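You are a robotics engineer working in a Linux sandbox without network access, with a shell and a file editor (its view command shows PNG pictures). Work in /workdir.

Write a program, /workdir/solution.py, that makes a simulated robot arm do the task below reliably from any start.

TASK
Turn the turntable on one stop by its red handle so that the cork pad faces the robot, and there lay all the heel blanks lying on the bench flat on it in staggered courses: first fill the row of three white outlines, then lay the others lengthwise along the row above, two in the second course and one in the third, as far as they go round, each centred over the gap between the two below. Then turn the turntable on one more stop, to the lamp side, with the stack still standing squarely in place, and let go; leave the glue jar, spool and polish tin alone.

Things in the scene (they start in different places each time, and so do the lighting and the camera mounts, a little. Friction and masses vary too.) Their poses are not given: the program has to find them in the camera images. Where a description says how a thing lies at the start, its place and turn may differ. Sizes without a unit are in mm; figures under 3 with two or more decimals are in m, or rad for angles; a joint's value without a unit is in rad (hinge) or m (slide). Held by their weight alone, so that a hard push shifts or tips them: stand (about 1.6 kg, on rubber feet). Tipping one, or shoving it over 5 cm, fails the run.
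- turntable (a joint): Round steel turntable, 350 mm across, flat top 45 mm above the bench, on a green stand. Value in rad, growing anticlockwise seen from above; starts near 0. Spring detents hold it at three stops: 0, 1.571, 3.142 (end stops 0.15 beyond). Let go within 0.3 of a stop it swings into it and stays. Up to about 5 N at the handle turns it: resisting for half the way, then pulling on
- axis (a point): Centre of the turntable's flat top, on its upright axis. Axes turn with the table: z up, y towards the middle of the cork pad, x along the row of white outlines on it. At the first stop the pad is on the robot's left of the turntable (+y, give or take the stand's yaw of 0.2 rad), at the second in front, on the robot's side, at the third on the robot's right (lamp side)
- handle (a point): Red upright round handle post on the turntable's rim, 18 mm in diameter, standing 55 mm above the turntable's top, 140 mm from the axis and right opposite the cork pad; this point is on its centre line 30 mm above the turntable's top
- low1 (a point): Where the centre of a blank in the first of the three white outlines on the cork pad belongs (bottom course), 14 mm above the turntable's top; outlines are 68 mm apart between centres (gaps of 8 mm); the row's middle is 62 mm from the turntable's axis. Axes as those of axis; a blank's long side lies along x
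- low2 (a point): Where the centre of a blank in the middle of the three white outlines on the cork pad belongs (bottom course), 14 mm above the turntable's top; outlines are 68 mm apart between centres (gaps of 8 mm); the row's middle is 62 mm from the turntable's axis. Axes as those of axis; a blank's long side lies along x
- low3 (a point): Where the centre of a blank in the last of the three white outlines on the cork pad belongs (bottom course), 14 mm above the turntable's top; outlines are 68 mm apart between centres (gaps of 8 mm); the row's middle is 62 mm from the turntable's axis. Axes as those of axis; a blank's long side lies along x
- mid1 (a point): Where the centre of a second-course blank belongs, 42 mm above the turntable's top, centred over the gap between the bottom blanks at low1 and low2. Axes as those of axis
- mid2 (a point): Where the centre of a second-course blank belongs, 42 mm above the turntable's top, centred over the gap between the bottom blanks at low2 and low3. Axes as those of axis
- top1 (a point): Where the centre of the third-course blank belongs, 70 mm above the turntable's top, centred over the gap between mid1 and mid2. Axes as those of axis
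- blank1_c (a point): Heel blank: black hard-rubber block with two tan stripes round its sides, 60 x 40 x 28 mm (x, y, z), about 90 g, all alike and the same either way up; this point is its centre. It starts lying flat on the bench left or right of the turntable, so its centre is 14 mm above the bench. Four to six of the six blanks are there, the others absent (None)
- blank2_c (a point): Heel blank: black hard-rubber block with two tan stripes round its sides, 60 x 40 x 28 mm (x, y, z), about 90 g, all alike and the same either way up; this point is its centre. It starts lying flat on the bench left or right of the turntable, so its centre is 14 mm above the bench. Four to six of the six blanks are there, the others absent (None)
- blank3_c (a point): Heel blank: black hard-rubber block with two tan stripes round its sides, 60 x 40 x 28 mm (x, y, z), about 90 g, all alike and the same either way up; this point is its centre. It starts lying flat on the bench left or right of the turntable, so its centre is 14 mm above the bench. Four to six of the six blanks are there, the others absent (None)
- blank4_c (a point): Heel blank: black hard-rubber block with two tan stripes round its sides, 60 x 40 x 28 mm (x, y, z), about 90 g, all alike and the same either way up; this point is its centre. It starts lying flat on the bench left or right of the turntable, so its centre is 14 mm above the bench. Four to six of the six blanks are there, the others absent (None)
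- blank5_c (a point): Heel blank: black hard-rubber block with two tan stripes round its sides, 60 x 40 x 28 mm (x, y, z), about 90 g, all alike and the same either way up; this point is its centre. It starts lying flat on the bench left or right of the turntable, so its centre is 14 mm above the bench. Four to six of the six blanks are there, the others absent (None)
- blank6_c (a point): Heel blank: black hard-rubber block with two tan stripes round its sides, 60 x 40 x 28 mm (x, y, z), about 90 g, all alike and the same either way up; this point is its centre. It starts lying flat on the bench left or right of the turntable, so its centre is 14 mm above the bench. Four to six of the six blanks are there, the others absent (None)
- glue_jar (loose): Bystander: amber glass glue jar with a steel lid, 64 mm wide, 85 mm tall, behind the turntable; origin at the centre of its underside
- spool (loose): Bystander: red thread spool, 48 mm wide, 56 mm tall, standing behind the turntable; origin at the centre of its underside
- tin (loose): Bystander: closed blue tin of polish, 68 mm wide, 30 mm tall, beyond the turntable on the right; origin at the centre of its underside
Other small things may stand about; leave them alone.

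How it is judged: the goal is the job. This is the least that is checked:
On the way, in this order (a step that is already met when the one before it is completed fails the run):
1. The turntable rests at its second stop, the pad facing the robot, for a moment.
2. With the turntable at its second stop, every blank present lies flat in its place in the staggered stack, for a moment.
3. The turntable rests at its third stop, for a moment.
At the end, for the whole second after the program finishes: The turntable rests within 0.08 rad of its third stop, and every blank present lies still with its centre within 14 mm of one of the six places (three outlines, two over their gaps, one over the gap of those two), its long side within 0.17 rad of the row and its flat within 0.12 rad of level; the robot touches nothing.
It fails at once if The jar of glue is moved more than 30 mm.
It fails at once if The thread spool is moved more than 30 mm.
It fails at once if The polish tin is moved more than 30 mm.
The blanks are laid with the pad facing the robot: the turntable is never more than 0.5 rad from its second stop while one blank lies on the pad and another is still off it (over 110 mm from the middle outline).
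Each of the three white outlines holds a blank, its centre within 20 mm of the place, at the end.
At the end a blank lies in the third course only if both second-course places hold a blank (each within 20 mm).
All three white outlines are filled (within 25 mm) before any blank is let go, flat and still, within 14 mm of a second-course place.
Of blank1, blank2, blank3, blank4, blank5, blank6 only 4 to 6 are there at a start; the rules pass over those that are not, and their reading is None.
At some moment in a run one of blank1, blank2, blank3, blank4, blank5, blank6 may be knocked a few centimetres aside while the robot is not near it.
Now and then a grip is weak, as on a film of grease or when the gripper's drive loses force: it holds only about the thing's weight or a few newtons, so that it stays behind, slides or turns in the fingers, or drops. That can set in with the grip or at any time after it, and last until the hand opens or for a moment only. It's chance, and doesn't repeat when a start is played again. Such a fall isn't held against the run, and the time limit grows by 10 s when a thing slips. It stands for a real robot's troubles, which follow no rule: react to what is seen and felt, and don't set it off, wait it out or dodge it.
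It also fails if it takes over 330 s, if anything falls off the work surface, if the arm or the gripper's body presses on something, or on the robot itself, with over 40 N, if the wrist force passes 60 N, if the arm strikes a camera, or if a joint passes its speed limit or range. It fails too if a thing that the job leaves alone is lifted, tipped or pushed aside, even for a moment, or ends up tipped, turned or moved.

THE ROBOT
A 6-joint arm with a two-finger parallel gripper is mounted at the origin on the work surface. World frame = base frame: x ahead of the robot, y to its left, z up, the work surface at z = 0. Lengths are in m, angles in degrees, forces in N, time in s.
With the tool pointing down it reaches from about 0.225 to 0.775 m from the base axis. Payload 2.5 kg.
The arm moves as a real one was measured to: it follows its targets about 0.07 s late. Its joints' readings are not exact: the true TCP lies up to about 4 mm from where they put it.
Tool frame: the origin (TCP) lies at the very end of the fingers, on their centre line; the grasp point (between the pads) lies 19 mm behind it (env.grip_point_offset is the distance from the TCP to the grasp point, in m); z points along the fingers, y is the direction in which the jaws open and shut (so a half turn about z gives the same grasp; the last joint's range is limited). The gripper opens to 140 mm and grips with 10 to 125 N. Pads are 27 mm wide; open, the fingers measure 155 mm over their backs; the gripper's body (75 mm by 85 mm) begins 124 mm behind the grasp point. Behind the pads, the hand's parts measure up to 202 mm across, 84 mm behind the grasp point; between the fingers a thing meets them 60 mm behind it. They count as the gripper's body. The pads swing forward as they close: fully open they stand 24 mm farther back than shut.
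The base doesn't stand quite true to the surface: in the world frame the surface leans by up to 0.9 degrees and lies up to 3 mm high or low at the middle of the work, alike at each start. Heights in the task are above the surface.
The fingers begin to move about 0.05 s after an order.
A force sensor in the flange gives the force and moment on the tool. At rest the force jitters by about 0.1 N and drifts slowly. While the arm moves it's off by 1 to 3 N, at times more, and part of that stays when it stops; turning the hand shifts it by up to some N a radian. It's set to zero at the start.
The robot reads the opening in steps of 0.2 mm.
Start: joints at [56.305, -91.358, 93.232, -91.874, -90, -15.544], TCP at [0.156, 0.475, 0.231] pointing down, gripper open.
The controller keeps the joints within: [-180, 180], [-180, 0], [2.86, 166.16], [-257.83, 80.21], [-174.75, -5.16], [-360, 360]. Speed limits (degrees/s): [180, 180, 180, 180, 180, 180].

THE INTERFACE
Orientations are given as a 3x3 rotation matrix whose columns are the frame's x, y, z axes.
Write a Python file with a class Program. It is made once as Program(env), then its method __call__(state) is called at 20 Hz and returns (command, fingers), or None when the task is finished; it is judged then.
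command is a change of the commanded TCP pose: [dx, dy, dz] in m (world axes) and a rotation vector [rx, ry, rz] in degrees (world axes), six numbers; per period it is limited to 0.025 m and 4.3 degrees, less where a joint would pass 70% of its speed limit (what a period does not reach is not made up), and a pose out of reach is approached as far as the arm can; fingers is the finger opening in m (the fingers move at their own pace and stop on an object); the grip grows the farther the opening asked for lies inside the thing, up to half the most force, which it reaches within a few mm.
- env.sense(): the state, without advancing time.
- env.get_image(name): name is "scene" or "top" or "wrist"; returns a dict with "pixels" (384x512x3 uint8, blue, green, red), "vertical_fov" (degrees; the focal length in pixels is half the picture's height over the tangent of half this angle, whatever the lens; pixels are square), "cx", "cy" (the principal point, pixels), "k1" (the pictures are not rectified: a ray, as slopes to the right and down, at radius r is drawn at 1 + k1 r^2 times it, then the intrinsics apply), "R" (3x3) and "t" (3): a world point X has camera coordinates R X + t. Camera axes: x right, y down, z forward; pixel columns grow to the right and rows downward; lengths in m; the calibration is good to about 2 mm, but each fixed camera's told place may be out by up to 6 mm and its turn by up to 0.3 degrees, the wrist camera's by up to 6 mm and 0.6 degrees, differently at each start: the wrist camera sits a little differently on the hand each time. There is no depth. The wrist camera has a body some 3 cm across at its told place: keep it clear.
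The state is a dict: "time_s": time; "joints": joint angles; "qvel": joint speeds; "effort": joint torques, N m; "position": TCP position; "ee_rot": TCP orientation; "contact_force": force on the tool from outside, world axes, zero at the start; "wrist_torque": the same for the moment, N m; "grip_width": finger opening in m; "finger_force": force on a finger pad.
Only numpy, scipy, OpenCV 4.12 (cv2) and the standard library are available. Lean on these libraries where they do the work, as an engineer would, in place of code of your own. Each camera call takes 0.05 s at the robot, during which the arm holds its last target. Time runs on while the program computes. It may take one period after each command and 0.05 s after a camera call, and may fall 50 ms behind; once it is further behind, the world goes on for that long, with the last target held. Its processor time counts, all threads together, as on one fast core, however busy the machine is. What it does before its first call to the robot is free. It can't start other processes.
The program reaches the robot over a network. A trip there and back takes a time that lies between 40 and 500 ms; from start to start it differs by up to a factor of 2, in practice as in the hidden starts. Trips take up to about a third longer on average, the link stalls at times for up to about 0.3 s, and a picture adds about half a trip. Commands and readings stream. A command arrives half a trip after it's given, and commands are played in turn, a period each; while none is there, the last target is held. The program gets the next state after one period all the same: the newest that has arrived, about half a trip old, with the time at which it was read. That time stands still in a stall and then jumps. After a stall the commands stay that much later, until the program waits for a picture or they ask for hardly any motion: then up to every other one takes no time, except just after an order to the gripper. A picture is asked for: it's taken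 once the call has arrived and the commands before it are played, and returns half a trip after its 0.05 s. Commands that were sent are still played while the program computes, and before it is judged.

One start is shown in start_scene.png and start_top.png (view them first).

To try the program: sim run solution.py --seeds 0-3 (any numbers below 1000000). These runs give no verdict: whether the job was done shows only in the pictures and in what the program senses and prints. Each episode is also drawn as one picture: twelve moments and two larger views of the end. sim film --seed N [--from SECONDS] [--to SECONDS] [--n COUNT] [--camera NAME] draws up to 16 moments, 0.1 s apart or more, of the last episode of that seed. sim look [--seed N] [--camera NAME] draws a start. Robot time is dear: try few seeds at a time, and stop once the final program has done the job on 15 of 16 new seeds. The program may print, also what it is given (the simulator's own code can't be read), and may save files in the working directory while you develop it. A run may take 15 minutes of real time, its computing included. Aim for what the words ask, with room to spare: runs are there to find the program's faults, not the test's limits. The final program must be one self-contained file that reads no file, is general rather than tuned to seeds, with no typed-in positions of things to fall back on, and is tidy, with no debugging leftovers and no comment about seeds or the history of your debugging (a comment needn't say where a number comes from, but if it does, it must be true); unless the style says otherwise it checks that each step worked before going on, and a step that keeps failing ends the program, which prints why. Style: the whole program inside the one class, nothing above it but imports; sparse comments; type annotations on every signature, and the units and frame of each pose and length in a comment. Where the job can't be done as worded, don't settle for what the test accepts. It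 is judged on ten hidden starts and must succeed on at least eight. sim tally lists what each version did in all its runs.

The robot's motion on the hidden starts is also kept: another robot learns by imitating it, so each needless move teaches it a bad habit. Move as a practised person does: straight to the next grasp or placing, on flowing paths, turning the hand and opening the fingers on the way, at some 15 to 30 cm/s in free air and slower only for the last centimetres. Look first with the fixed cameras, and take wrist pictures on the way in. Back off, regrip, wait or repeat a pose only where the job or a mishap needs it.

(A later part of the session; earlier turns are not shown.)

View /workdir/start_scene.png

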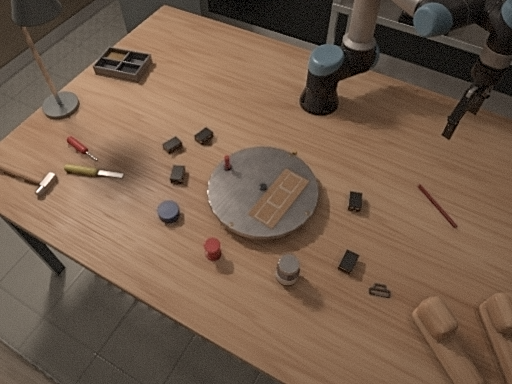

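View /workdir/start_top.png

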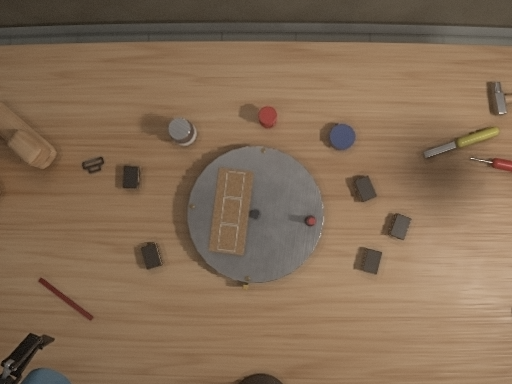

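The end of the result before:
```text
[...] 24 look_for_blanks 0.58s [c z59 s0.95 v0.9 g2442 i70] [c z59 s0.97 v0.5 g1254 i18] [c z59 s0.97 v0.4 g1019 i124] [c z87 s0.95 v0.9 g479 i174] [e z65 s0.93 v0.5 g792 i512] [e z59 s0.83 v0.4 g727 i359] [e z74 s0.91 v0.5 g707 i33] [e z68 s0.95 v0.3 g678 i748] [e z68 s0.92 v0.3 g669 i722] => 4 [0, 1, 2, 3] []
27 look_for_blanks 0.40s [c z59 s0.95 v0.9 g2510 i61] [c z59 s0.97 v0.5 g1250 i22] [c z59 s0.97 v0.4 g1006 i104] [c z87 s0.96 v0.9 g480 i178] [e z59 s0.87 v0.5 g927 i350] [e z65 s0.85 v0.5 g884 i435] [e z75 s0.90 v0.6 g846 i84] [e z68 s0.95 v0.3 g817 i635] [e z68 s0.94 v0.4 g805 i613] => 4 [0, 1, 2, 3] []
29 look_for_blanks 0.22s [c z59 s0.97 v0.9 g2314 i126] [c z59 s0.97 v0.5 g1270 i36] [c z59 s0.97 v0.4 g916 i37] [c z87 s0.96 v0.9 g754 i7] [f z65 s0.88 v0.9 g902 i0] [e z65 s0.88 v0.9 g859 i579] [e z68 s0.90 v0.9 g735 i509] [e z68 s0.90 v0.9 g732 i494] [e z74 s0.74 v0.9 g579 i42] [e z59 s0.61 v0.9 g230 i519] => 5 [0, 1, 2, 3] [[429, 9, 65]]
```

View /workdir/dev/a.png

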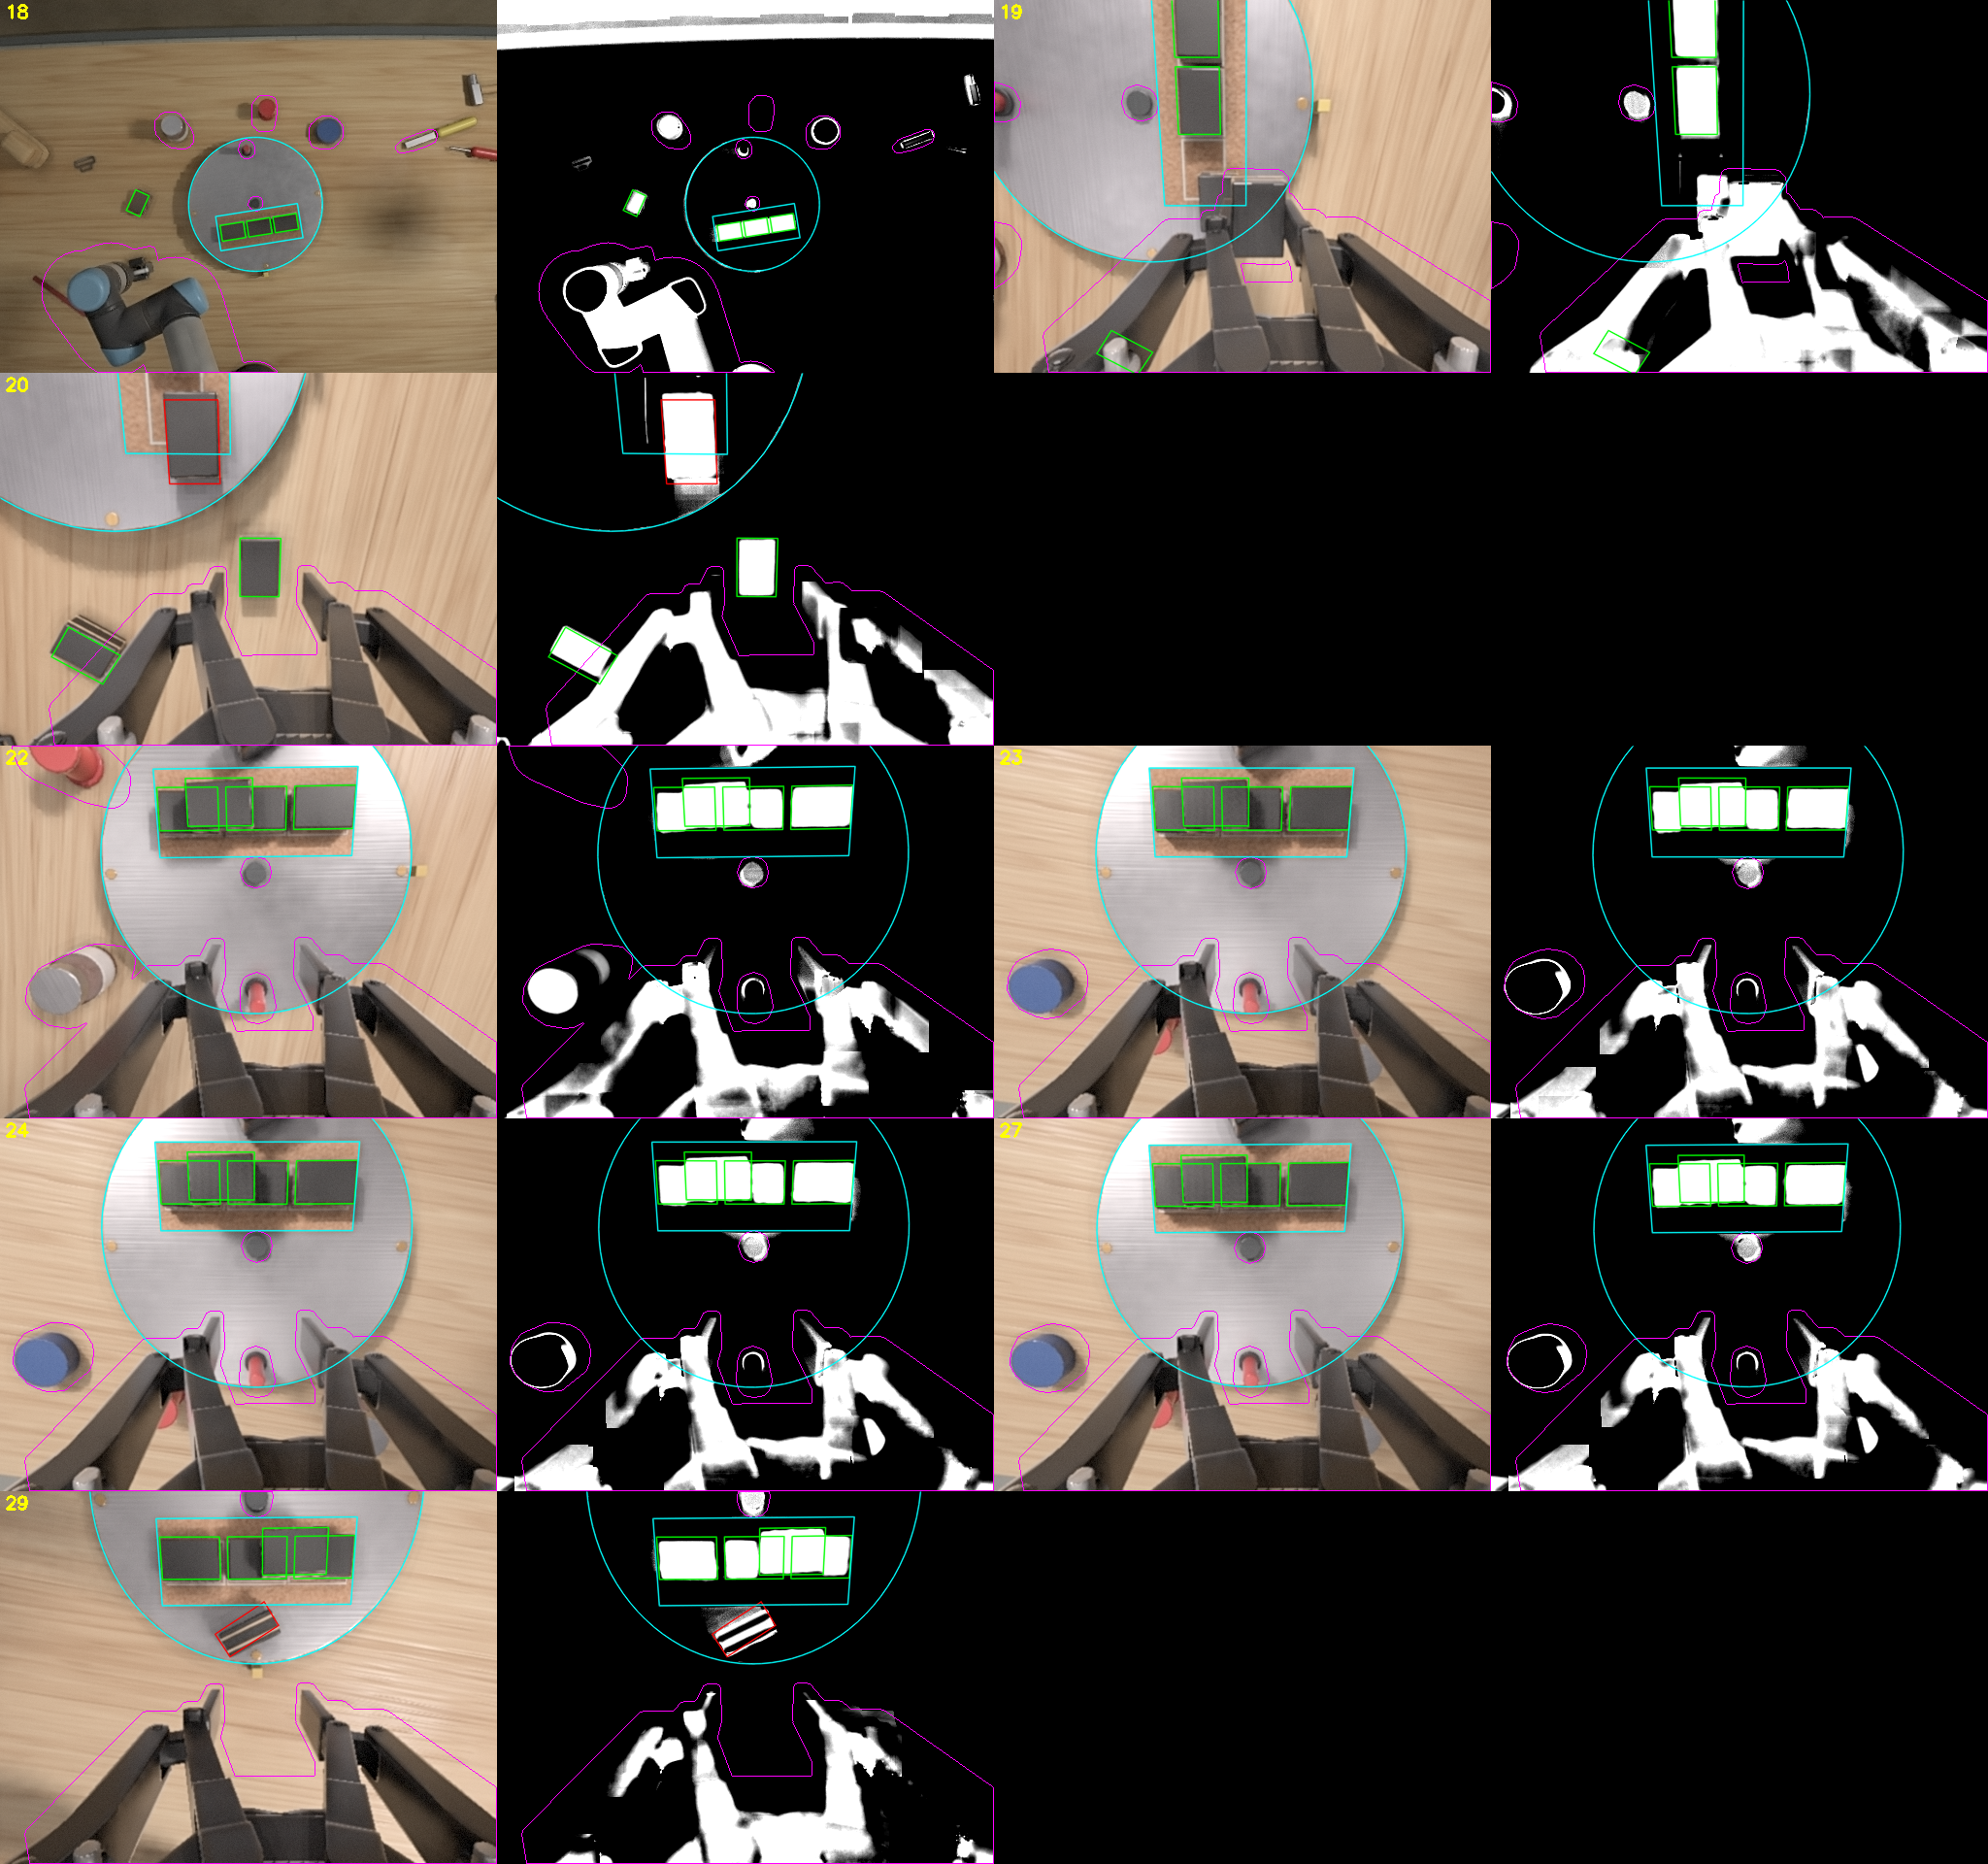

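```bash
cd /workdir && PYTHONPATH=dev python - <<'E'
from ed import edit
edit([
('''            yield from self.travel(xy, yaw, self.opening, z)
            if self.look_for_blanks():
                return
''','''            if np.linalg.norm(xy - self.posture[:2]) > 0.01:
                yield from self.travel(xy, yaw, self.opening, z)
                if self.look_for_blanks():
                    return
'''),
])
E
awk 'length>120{print FILENAME":"FNR": "$0}' solution.py; python - <<'E'
import ast,re
src=open('/workdir/solution.py').read(); t=ast.parse(src)
for n in ast.walk(t):
    if isinstance(n,ast.FunctionDef):
        if n.returns is None or any(a.annotation is None and a.arg!='self' for a in n.args.args): print('annot',n.name)
        if len(re.findall(r'\b%s\b'%n.name,src))<2: print('unused',n.name)
        names={x.id for x in ast.walk(n) if isinstance(x,ast.Name) and isinstance(x.ctx,ast.Load)}
        for a in n.args.args:
            if a.arg not in names: print('unused arg',n.name,a.arg)
        for x in ast.walk(n):
            if isinstance(x,ast.Name) and isinstance(x.ctx,ast.Store) and x.id not in names and x.id!='_': print('unused var',n.name,x.id)
for w in set(re.findall(r'\b[A-Z][A-Z_]+\b',src))|set(re.findall(r'self\.(\w+)',src)):
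    if len(re.findall(r'\b%s\b'%w,src))<2: print('once',w)
E
```

```text
solution.py:206:             tips = [(-self.tip_setback(plan.opening), 0.007, plan.opening / 2, plan.opening / 2 + self.FINGER_THICKNESS)]
solution.py:303:         level, free = (self.fit_blank([view], expected, self.blanks, free=axes, passes=1) for axes in ((0, 1), (0, 1, 2)))
solution.py:470:             seconds = (max(np.linalg.norm(xy - self.posture[:2]) / self.FAST, abs(yaw - self.posture[3]) / self.TURN_RATE)
solution.py:913:         steel = self.silhouettes(view, [self.on_table(self.rim())], 0.005) & ~self.silhouettes(view, [self.on_table(pad)])
solution.py:926:         marks = 0.5 + (np.where(greyest < limits[1] - 0.1, np.clip(greyest + 0.27, *limits), limits[0]) - tint) / softness
solution.py:966:         low, high = (np.maximum(p, 0).astype(int) for p in (outline.min(0) - reach / size, outline.max(0) + reach / size))
solution.py:969:         near = sorted((b.pose for b in others if np.linalg.norm(b.pose[:2, 3] - pose[:2, 3]) < 0.11 + reach), key=nearness)
solution.py:996:             return np.maximum(np.array([bounds[0] - p.marks, bounds[1] - p.bridged, p.marks - bounds[2]]), 0).sum(0) * p.cell
solution.py:1133:                     if fit.score > 0.55 and self.held_up(fit.pose, support, 0.0) and not self.clashes(fit.pose, self.blanks):
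solution.py:1146:             return radius > self.TABLE_RADIUS - slack and 0.22 < np.hypot(*pose[:2, 3]) < 0.78 and abs(pose[1, 3]) < 0.52
unused __call__
unused var start_calibration points
unused var start_calibration points
once INTER_AREA
once INTER_LINEAR
once MORPH_CLOSE
once BORDER_CONSTANT
once YX
once MORPH_GRADIENT
```

```bash
cd /workdir && PYTHONPATH=dev python - <<'E'
from ed import edit
edit([
('''            tips = [(-self.tip_setback(plan.opening), 0.007, plan.opening / 2, plan.opening / 2 + self.FINGER_THICKNESS)]
''','''            half = plan.opening / 2
            tips = [(-self.tip_setback(plan.opening), 0.007, half, half + self.FINGER_THICKNESS)]  # m, tool frame
'''),
('''        level, free = (self.fit_blank([view], expected, self.blanks, free=axes, passes=1) for axes in ((0, 1), (0, 1, 2)))
''','''        level, free = (self.fit_blank([view], expected, self.blanks, axes, passes=1) for axes in ((0, 1), (0, 1, 2)))
'''),
('''            seconds = (max(np.linalg.norm(xy - self.posture[:2]) / self.FAST, abs(yaw - self.posture[3]) / self.TURN_RATE)
                       + (np.linalg.norm(xy - self.posture[:2]) + 2 * np.linalg.norm(place[:2, 3] - xy)) / self.FAST)
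            options.append((seconds, len(options), xy, yaw))
''','''            there, onward = (np.linalg.norm(xy - end) / self.FAST for end in (self.posture[:2], place[:2, 3]))  # s
            cost = max(there, abs(yaw - self.posture[3]) / self.TURN_RATE) + there + 2 * onward
            options.append((cost, len(options), xy, yaw))
'''),
('''        steel = self.silhouettes(view, [self.on_table(self.rim())], 0.005) & ~self.silhouettes(view, [self.on_table(pad)])
''','''        steel = self.silhouettes(view, [self.on_table(self.rim())], 0.005)
        steel &= ~self.silhouettes(view, [self.on_table(pad)])
'''),
('''        marks = 0.5 + (np.where(greyest < limits[1] - 0.1, np.clip(greyest + 0.27, *limits), limits[0]) - tint) / softness
''','''        limit = np.where(greyest < limits[1] - 0.1, np.clip(greyest + 0.27, *limits), limits[0])
        marks = 0.5 + (limit - tint) / softness
'''),
('''        low, high = (np.maximum(p, 0).astype(int) for p in (outline.min(0) - reach / size, outline.max(0) + reach / size))
''','''        low, high = np.maximum([outline.min(0) - reach / size, outline.max(0) + reach / size], 0).astype(int)
'''),
('''        near = sorted((b.pose for b in others if np.linalg.norm(b.pose[:2, 3] - pose[:2, 3]) < 0.11 + reach), key=nearness)
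''','''        near = [b.pose for b in others if np.linalg.norm(b.pose[:2, 3] - pose[:2, 3]) < 0.11 + reach]
        near.sort(key=nearness)
'''),
('''            return np.maximum(np.array([bounds[0] - p.marks, bounds[1] - p.bridged, p.marks - bounds[2]]), 0).sum(0) * p.cell
''','''            return np.maximum([bounds[0] - p.marks, bounds[1] - p.bridged, p.marks - bounds[2]], 0).sum(0) * p.cell
'''),
('''                    if fit.score > 0.55 and self.held_up(fit.pose, support, 0.0) and not self.clashes(fit.pose, self.blanks):
''','''                    possible = self.held_up(fit.pose, support, 0.0) and not self.clashes(fit.pose, self.blanks)
                    if possible and fit.score > 0.55:
'''),
('''            return radius > self.TABLE_RADIUS - slack and 0.22 < np.hypot(*pose[:2, 3]) < 0.78 and abs(pose[1, 3]) < 0.52
''','''            in_reach = 0.22 < np.hypot(*pose[:2, 3]) < 0.78 and abs(pose[1, 3]) < 0.52
            return in_reach and radius > self.TABLE_RADIUS - slack
'''),
])
E
awk 'length>120' solution.py; cp solution.py dev/final1.py; sim run solution.py --seeds 1000-1003; python dev/ends.py 1000 1001 1002 1003
```

View /workdir/dev/a.png

```text
seed 1000: ran (43.54 s, 0.65 s of it while the program computed)
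  peaks (forces smoothed over 0.04 s; joint_speed as a share of its limit): {'wrist_N': 7.93, 'joint_speed': 0.6}
  printed:
    Done: 4 blanks stacked and the turntable at its third stop.
seed 1001: ran (45.28 s, 0.44 s of it while the program computed)
  peaks (forces smoothed over 0.04 s; joint_speed as a share of its limit): {'wrist_N': 20.17, 'joint_speed': 0.56}
  printed:
    Done: 4 blanks stacked and the turntable at its third stop.
seed 1002: ran (51.34 s, 0.88 s of it while the program computed)
  peaks (forces smoothed over 0.04 s; joint_speed as a share of its limit): {'wrist_N': 8.41, 'joint_speed': 0.55}
  printed:
    Done: 5 blanks stacked and the turntable at its third stop.
seed 1003: ran (68.43 s, 1.43 s of it while the program computed)
  peaks (forces smoothed over 0.04 s; joint_speed as a share of its limit): {'wrist_N': 9.15, 'joint_speed': 0.6}
  printed:
    The blank slipped out of the fingers.
    Done: 6 blanks stacked and the turntable at its third stop.
seed 1000 drawn, picture: /workdir/pics/film_91_1000.png
seed 1001 drawn, picture: /workdir/pics/film_91_1001.png
seed 1002 drawn, picture: /workdir/pics/film_91_1002.png
seed 1003 drawn, picture: /workdir/pics/film_91_1003.png
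4 run
```

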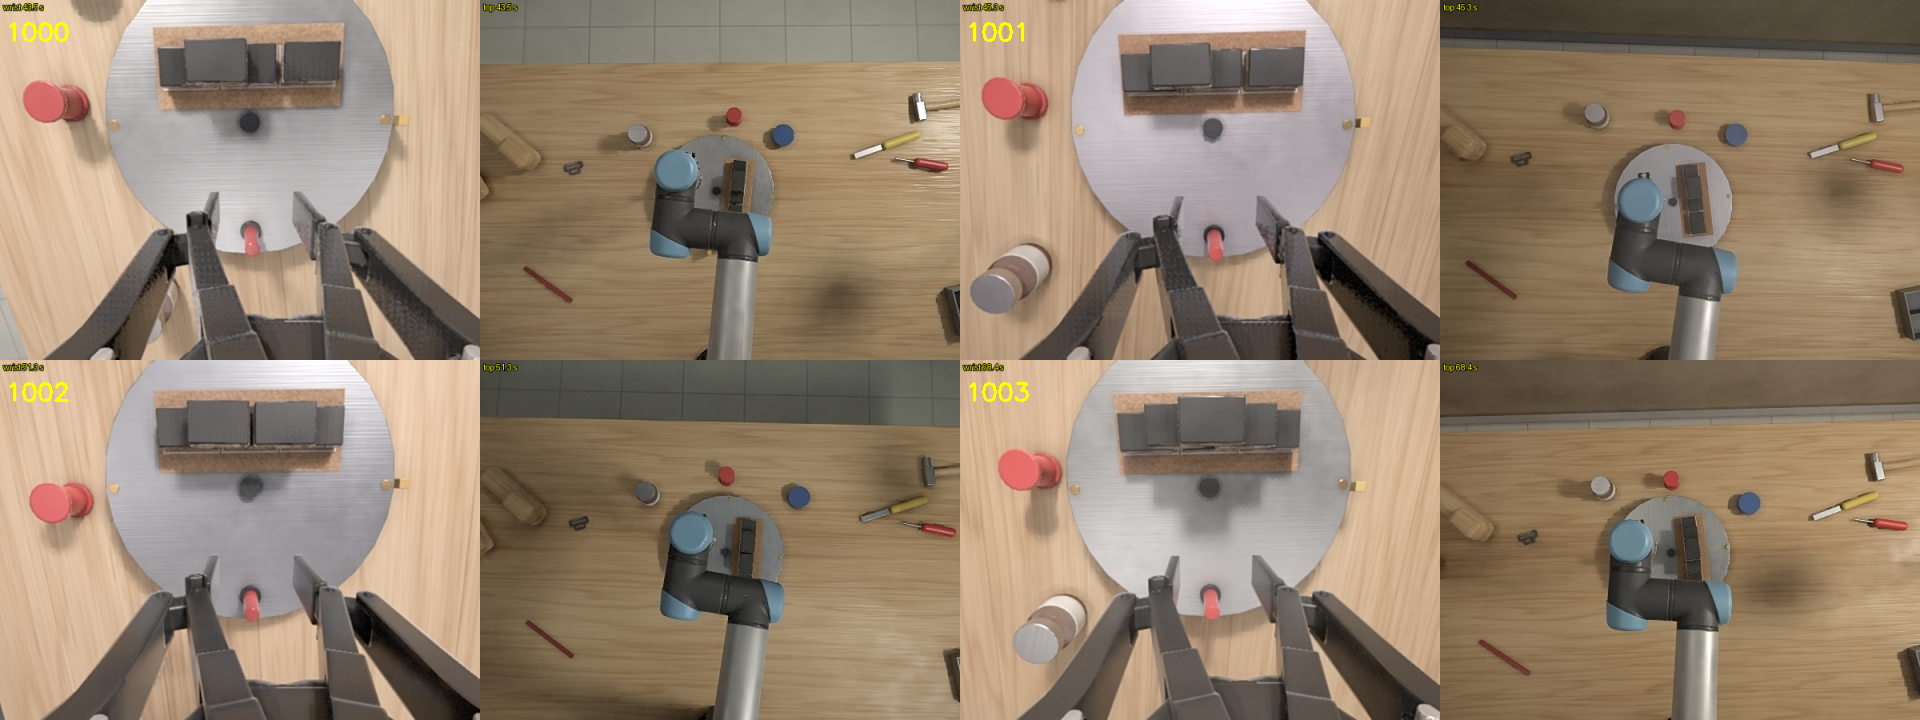

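```bash
cd /workdir && sim run solution.py --seeds 1004-1009; python dev/ends.py 1004 1005 1006 1007 1008 1009
```

View /workdir/dev/a.png

```text
seed 1004: ran (55.39 s, 0.77 s of it while the program computed)
  peaks (forces smoothed over 0.04 s; joint_speed as a share of its limit): {'wrist_N': 8.07, 'joint_speed': 0.59}
  printed:
    Done: 5 blanks stacked and the turntable at its third stop.
seed 1005: ran (57.07 s, 1.12 s of it while the program computed)
  peaks (forces smoothed over 0.04 s; joint_speed as a share of its limit): {'wrist_N': 7.36, 'joint_speed': 0.62}
  printed:
    Done: 6 blanks stacked and the turntable at its third stop.
seed 1006: ran (79.4 s, 3.0 s of it while the program computed)
  peaks (forces smoothed over 0.04 s; joint_speed as a share of its limit): {'wrist_N': 28.43, 'joint_speed': 0.61}
  printed:
    Putting the blank on the bench to take it afresh.
    Putting the blank on the bench to take it afresh.
    Done: 5 blanks stacked and the turntable at its third stop.
seed 1007: ran (60.47 s, 1.48 s of it while the program computed)
  peaks (forces smoothed over 0.04 s; joint_speed as a share of its limit): {'wrist_N': 9.9, 'joint_speed': 0.57}
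  printed:
    Done: 6 blanks stacked and the turntable at its third stop.
seed 1008: ran (63.96 s, 1.25 s of it while the program computed)
  peaks (forces smoothed over 0.04 s; joint_speed as a share of its limit): {'wrist_N': 10.09, 'joint_speed': 0.53}
  printed:
    The blank slipped out of the fingers.
    The blank slipped out of the fingers.
    Done: 6 blanks stacked and the turntable at its third stop.
seed 1009: ran (62.07 s, 1.17 s of it while the program computed)
  peaks (forces smoothed over 0.04 s; joint_speed as a share of its limit): {'wrist_N': 10.06, 'joint_speed': 0.57}
  printed:
    The blank slipped out of the fingers.
    Done: 6 blanks stacked and the turntable at its third stop.
seed 1004 drawn, picture: /workdir/pics/film_97_1004.png
seed 1005 drawn, picture: /workdir/pics/film_97_1005.png
seed 1006 drawn, picture: /workdir/pics/film_97_1006.png
seed 1007 drawn, picture: /workdir/pics/film_97_1007.png
seed 1008 drawn, picture: /workdir/pics/film_97_1008.png
seed 1009 drawn, picture: /workdir/pics/film_97_1009.png
6 run
```

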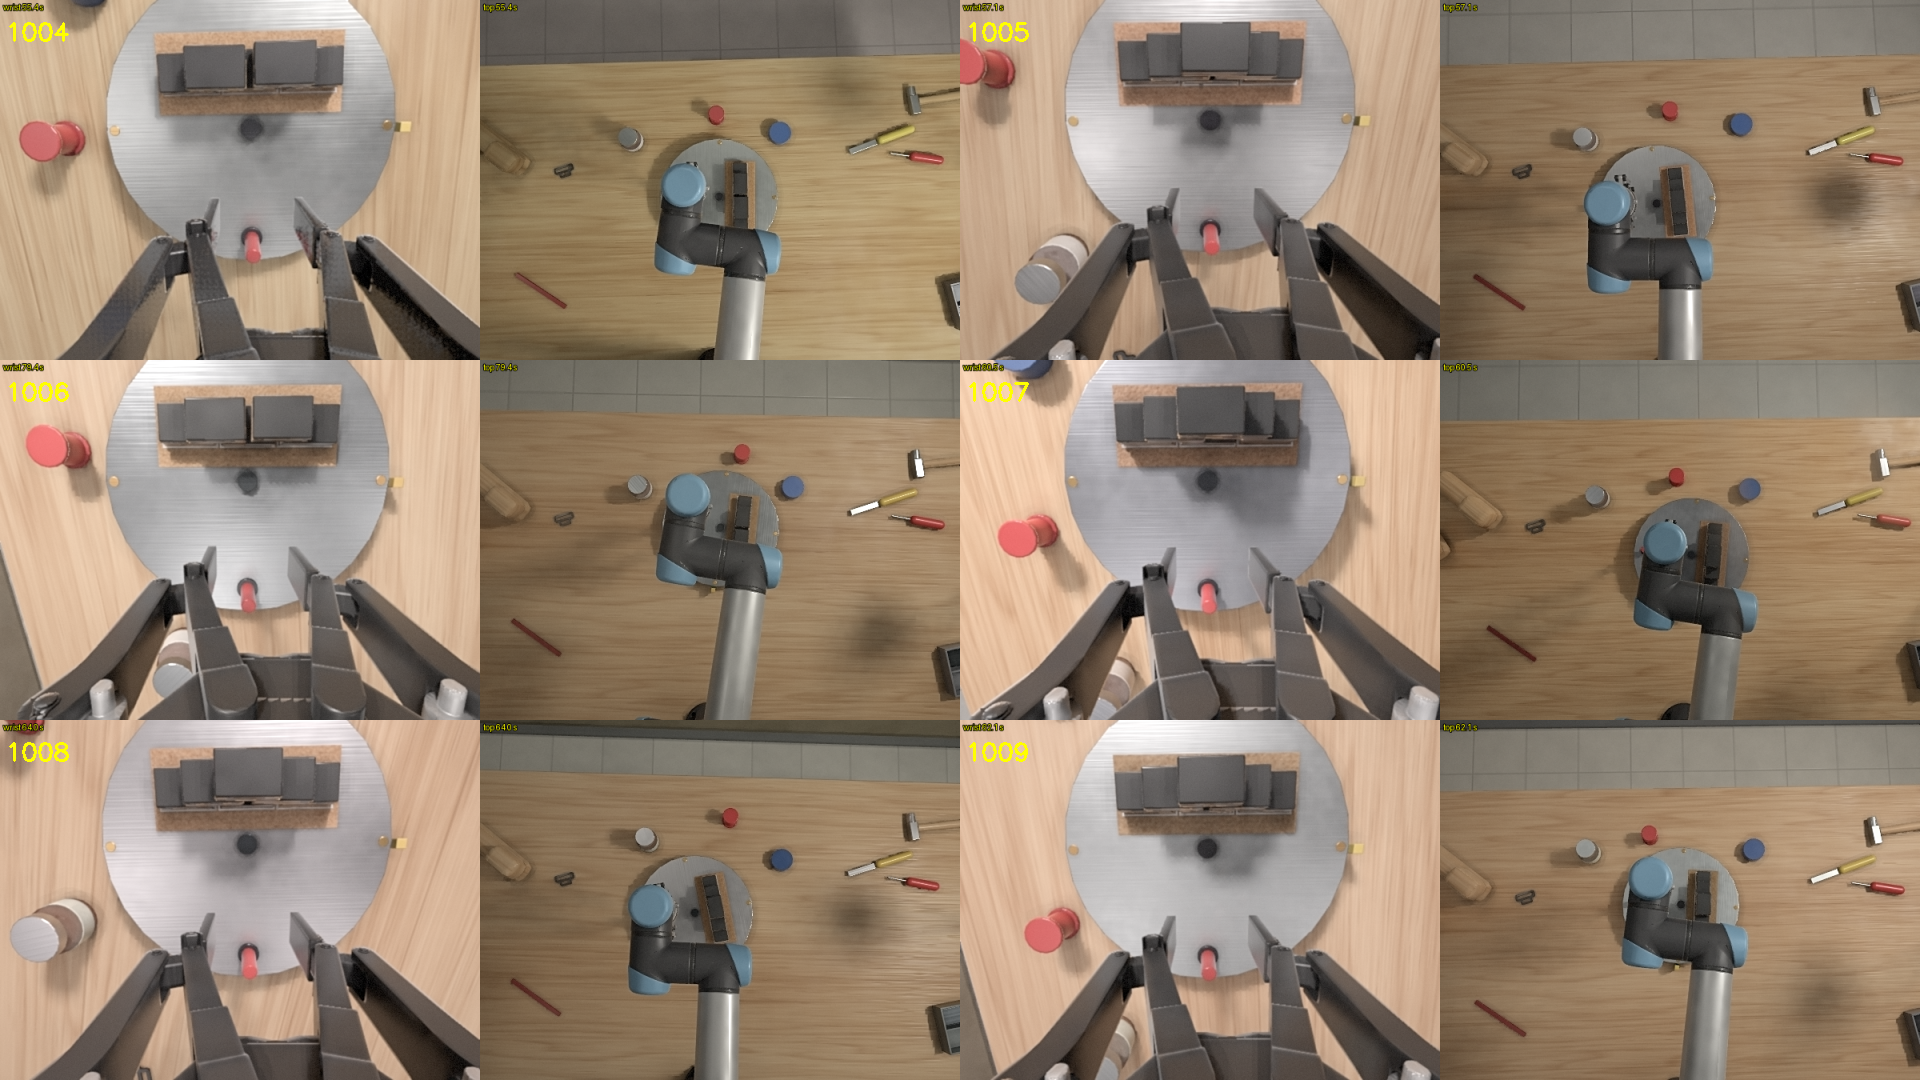

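```bash
cd /workdir && sim run solution.py --seeds 1010-1015; python dev/ends.py 1010 1011 1012 1013 1014 1015; sim film --seed 1006 --from 34 --to 68 --n 16 --camera wrist; sim tally | tail -4
```

View /workdir/dev/a.png

```text
seed 1010: ran (78.21 s, 2.14 s of it while the program computed)
  peaks (forces smoothed over 0.04 s; joint_speed as a share of its limit): {'wrist_N': 26.15, 'joint_speed': 0.52}
  printed:
    The blank slipped out of the fingers.
    The stack has shifted; turning it back to mend it.
    Putting the blank on the bench to take it afresh.
    Done: 4 blanks stacked and the turntable at its third stop.
seed 1011: ran (44.04 s, 0.39 s of it while the program computed)
  peaks (forces smoothed over 0.04 s; joint_speed as a share of its limit): {'wrist_N': 6.0, 'joint_speed': 0.53}
  printed:
    Done: 4 blanks stacked and the turntable at its third stop.
seed 1012: ran (58.87 s, 0.97 s of it while the program computed)
  peaks (forces smoothed over 0.04 s; joint_speed as a share of its limit): {'wrist_N': 10.66, 'joint_speed': 0.61}
  printed:
    The blank has slid 7 mm in the fingers.
    Done: 6 blanks stacked and the turntable at its third stop.
seed 1013: ran (69.62 s, 1.32 s of it while the program computed)
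  peaks (forces smoothed over 0.04 s; joint_speed as a share of its limit): {'wrist_N': 9.85, 'joint_speed': 0.62}
  printed:
    The stack needs mending first.
    Done: 6 blanks stacked and the turntable at its third stop.
seed 1014: ran (43.31 s, 0.78 s of it while the program computed)
  peaks (forces smoothed over 0.04 s; joint_speed as a share of its limit): {'wrist_N': 9.74, 'joint_speed': 0.56}
  printed:
    Done: 4 blanks stacked and the turntable at its third stop.
seed 1015: ran (58.71 s, 1.47 s of it while the program computed)
  peaks (forces smoothed over 0.04 s; joint_speed as a share of its limit): {'wrist_N': 10.58, 'joint_speed': 0.6}
  printed:
    The blank has slid 4 mm in the fingers.
    Done: 6 blanks stacked and the turntable at its third stop.
seed 1010 drawn, picture: /workdir/pics/film_103_1010.png
seed 1011 drawn, picture: /workdir/pics/film_103_1011.png
seed 1012 drawn, picture: /workdir/pics/film_103_1012.png
seed 1013 drawn, picture: /workdir/pics/film_103_1013.png
seed 1014 drawn, picture: /workdir/pics/film_103_1014.png
seed 1015 drawn, picture: /workdir/pics/film_103_1015.png
6 run
picture: /workdir/pics/part_2_1006.png
version 13, dev/mD.py: 1 runs, on seeds 12; peak wrist force 70 N, highest fall 0 mm, largest shift of a thing to be left alone 0 mm
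version 14, dev/mD.py: 2 runs, on seeds 12,119; peak wrist force 10 N, highest fall 0 mm, largest shift of a thing to be left alone 0 mm
version 15, dev/cap.py: 48 runs, on seeds 100-147; peak wrist force 0 N, highest fall 0 mm, largest shift of a thing to be left alone 0 mm
version 16, solution.py as it stands: 16 runs, on seeds 1000-1015; peak wrist force 28 N, highest fall 8 mm, largest shift of a thing to be left alone 0 mm
```

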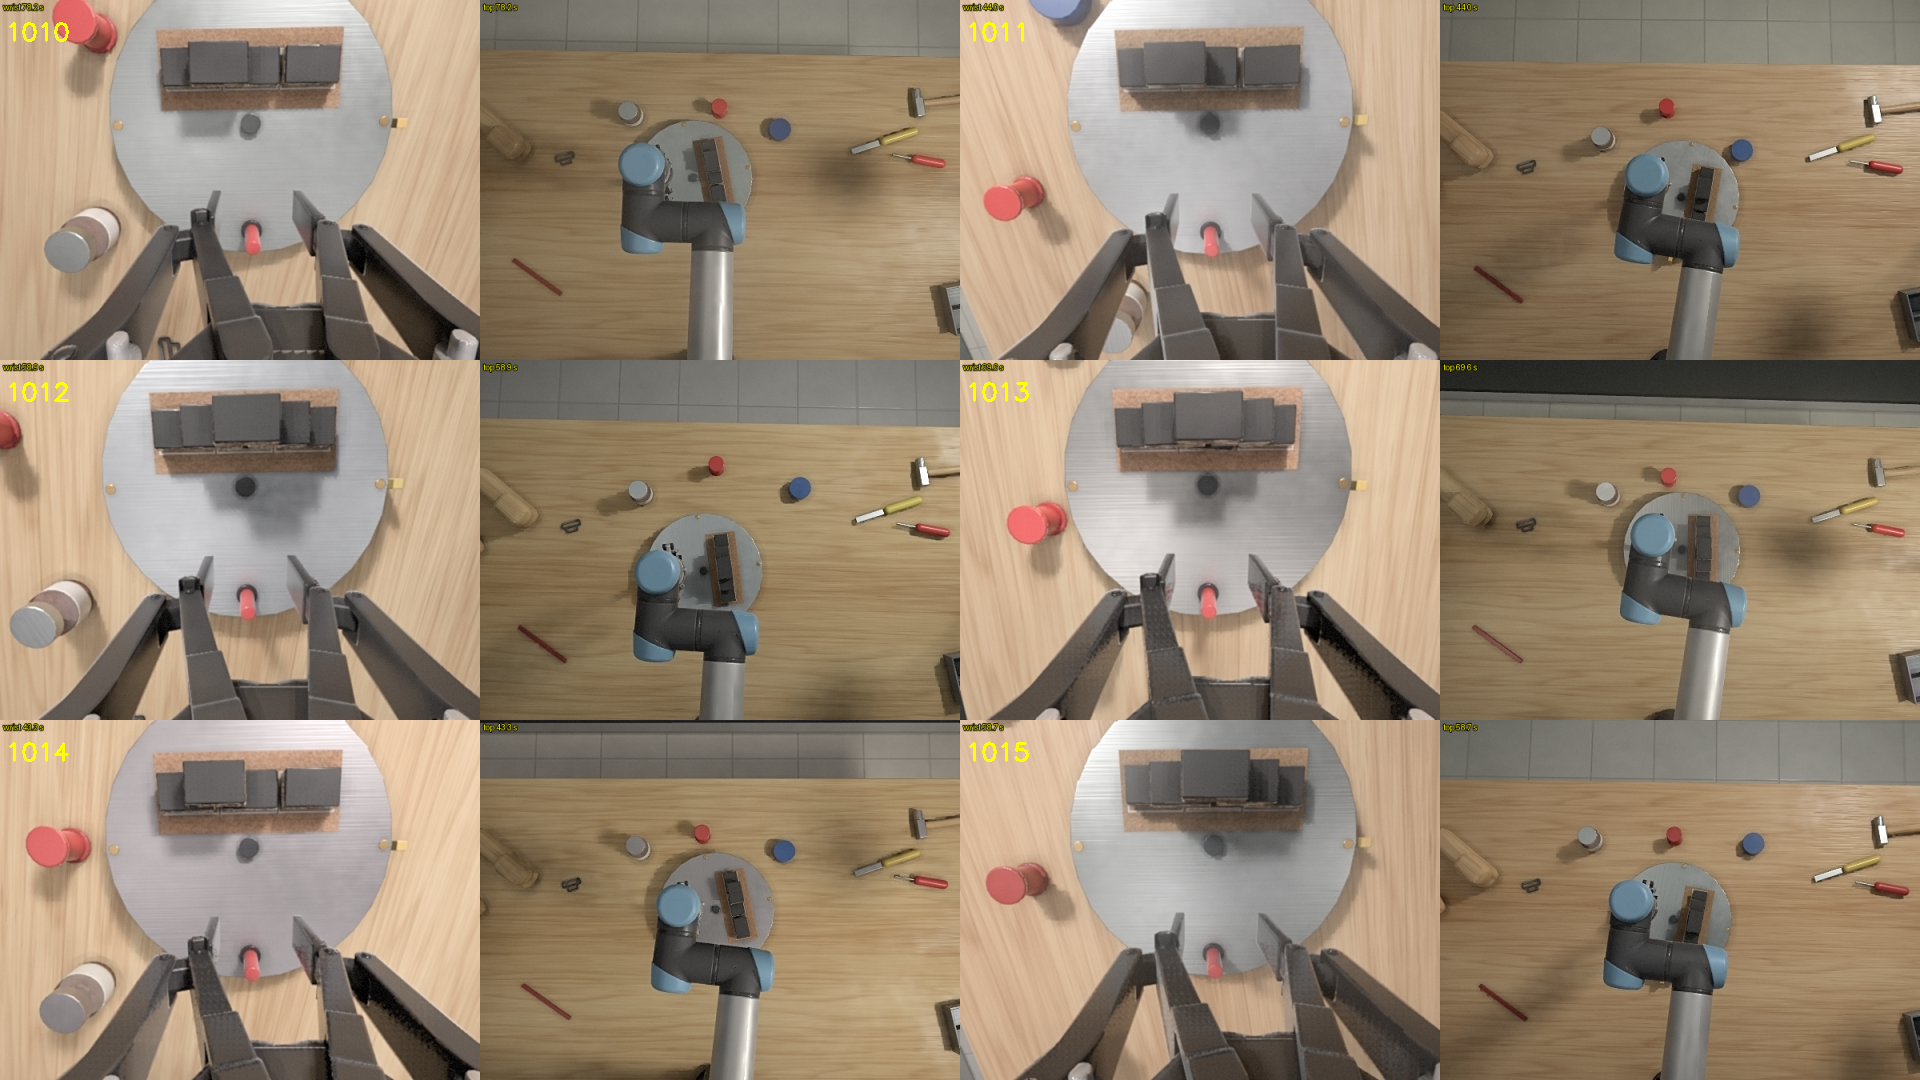

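```bash
cd /workdir && sim film --seed 1010 --from 38.5 --to 46 --n 16 --camera top; sim film --seed 1013 --from 24 --to 60 --n 16 --camera top; python - <<'E'
import cv2,numpy as np
cv2.imwrite('dev/a.png',np.vstack([cv2.imread('pics/'+f) for f in ('part_2_1006.png','part_3_1010.png')]))
E
cmp solution.py dev/final1.py && wc -l solution.py
```

View /workdir/dev/a.png

View /workdir/pics/part_4_1013.png

```text
picture: /workdir/pics/part_3_1010.png
picture: /workdir/pics/part_4_1013.png
1171 solution.py
```

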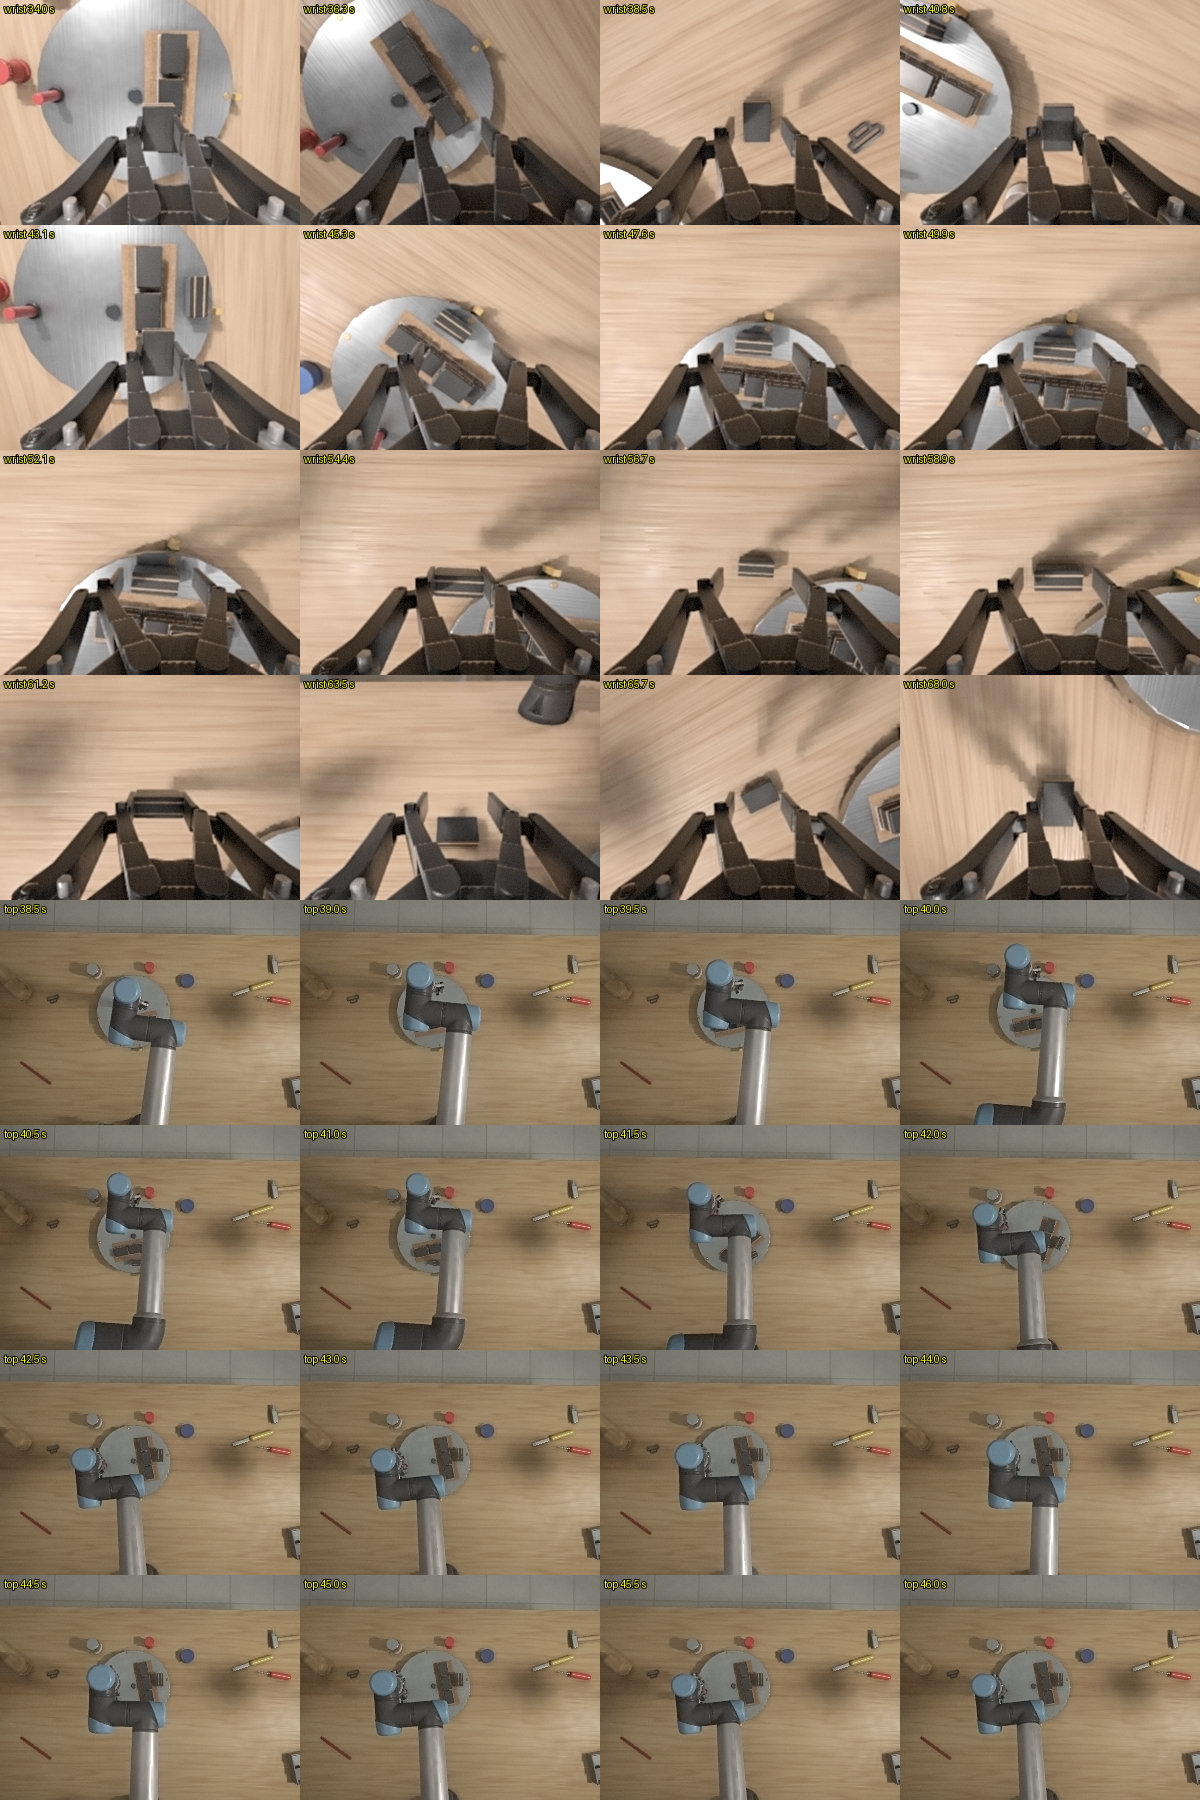

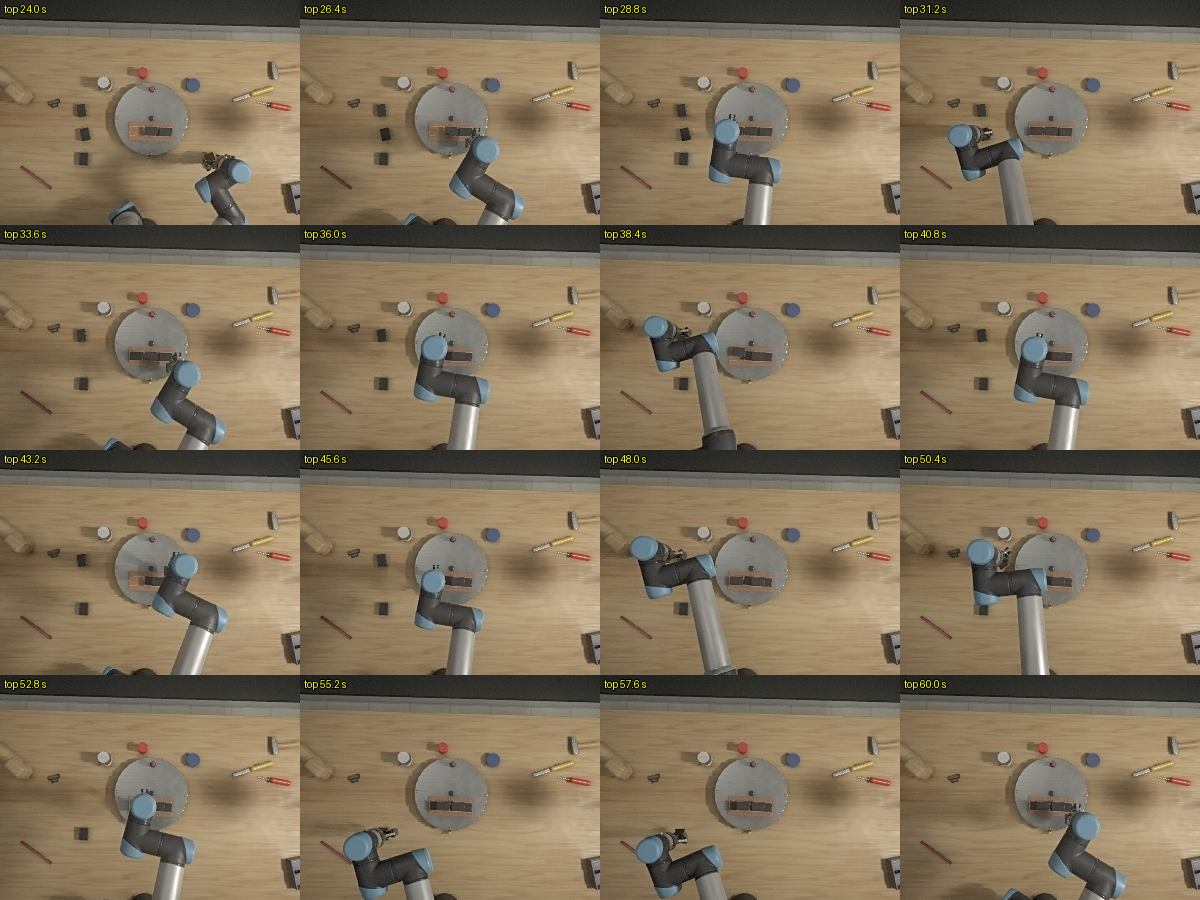

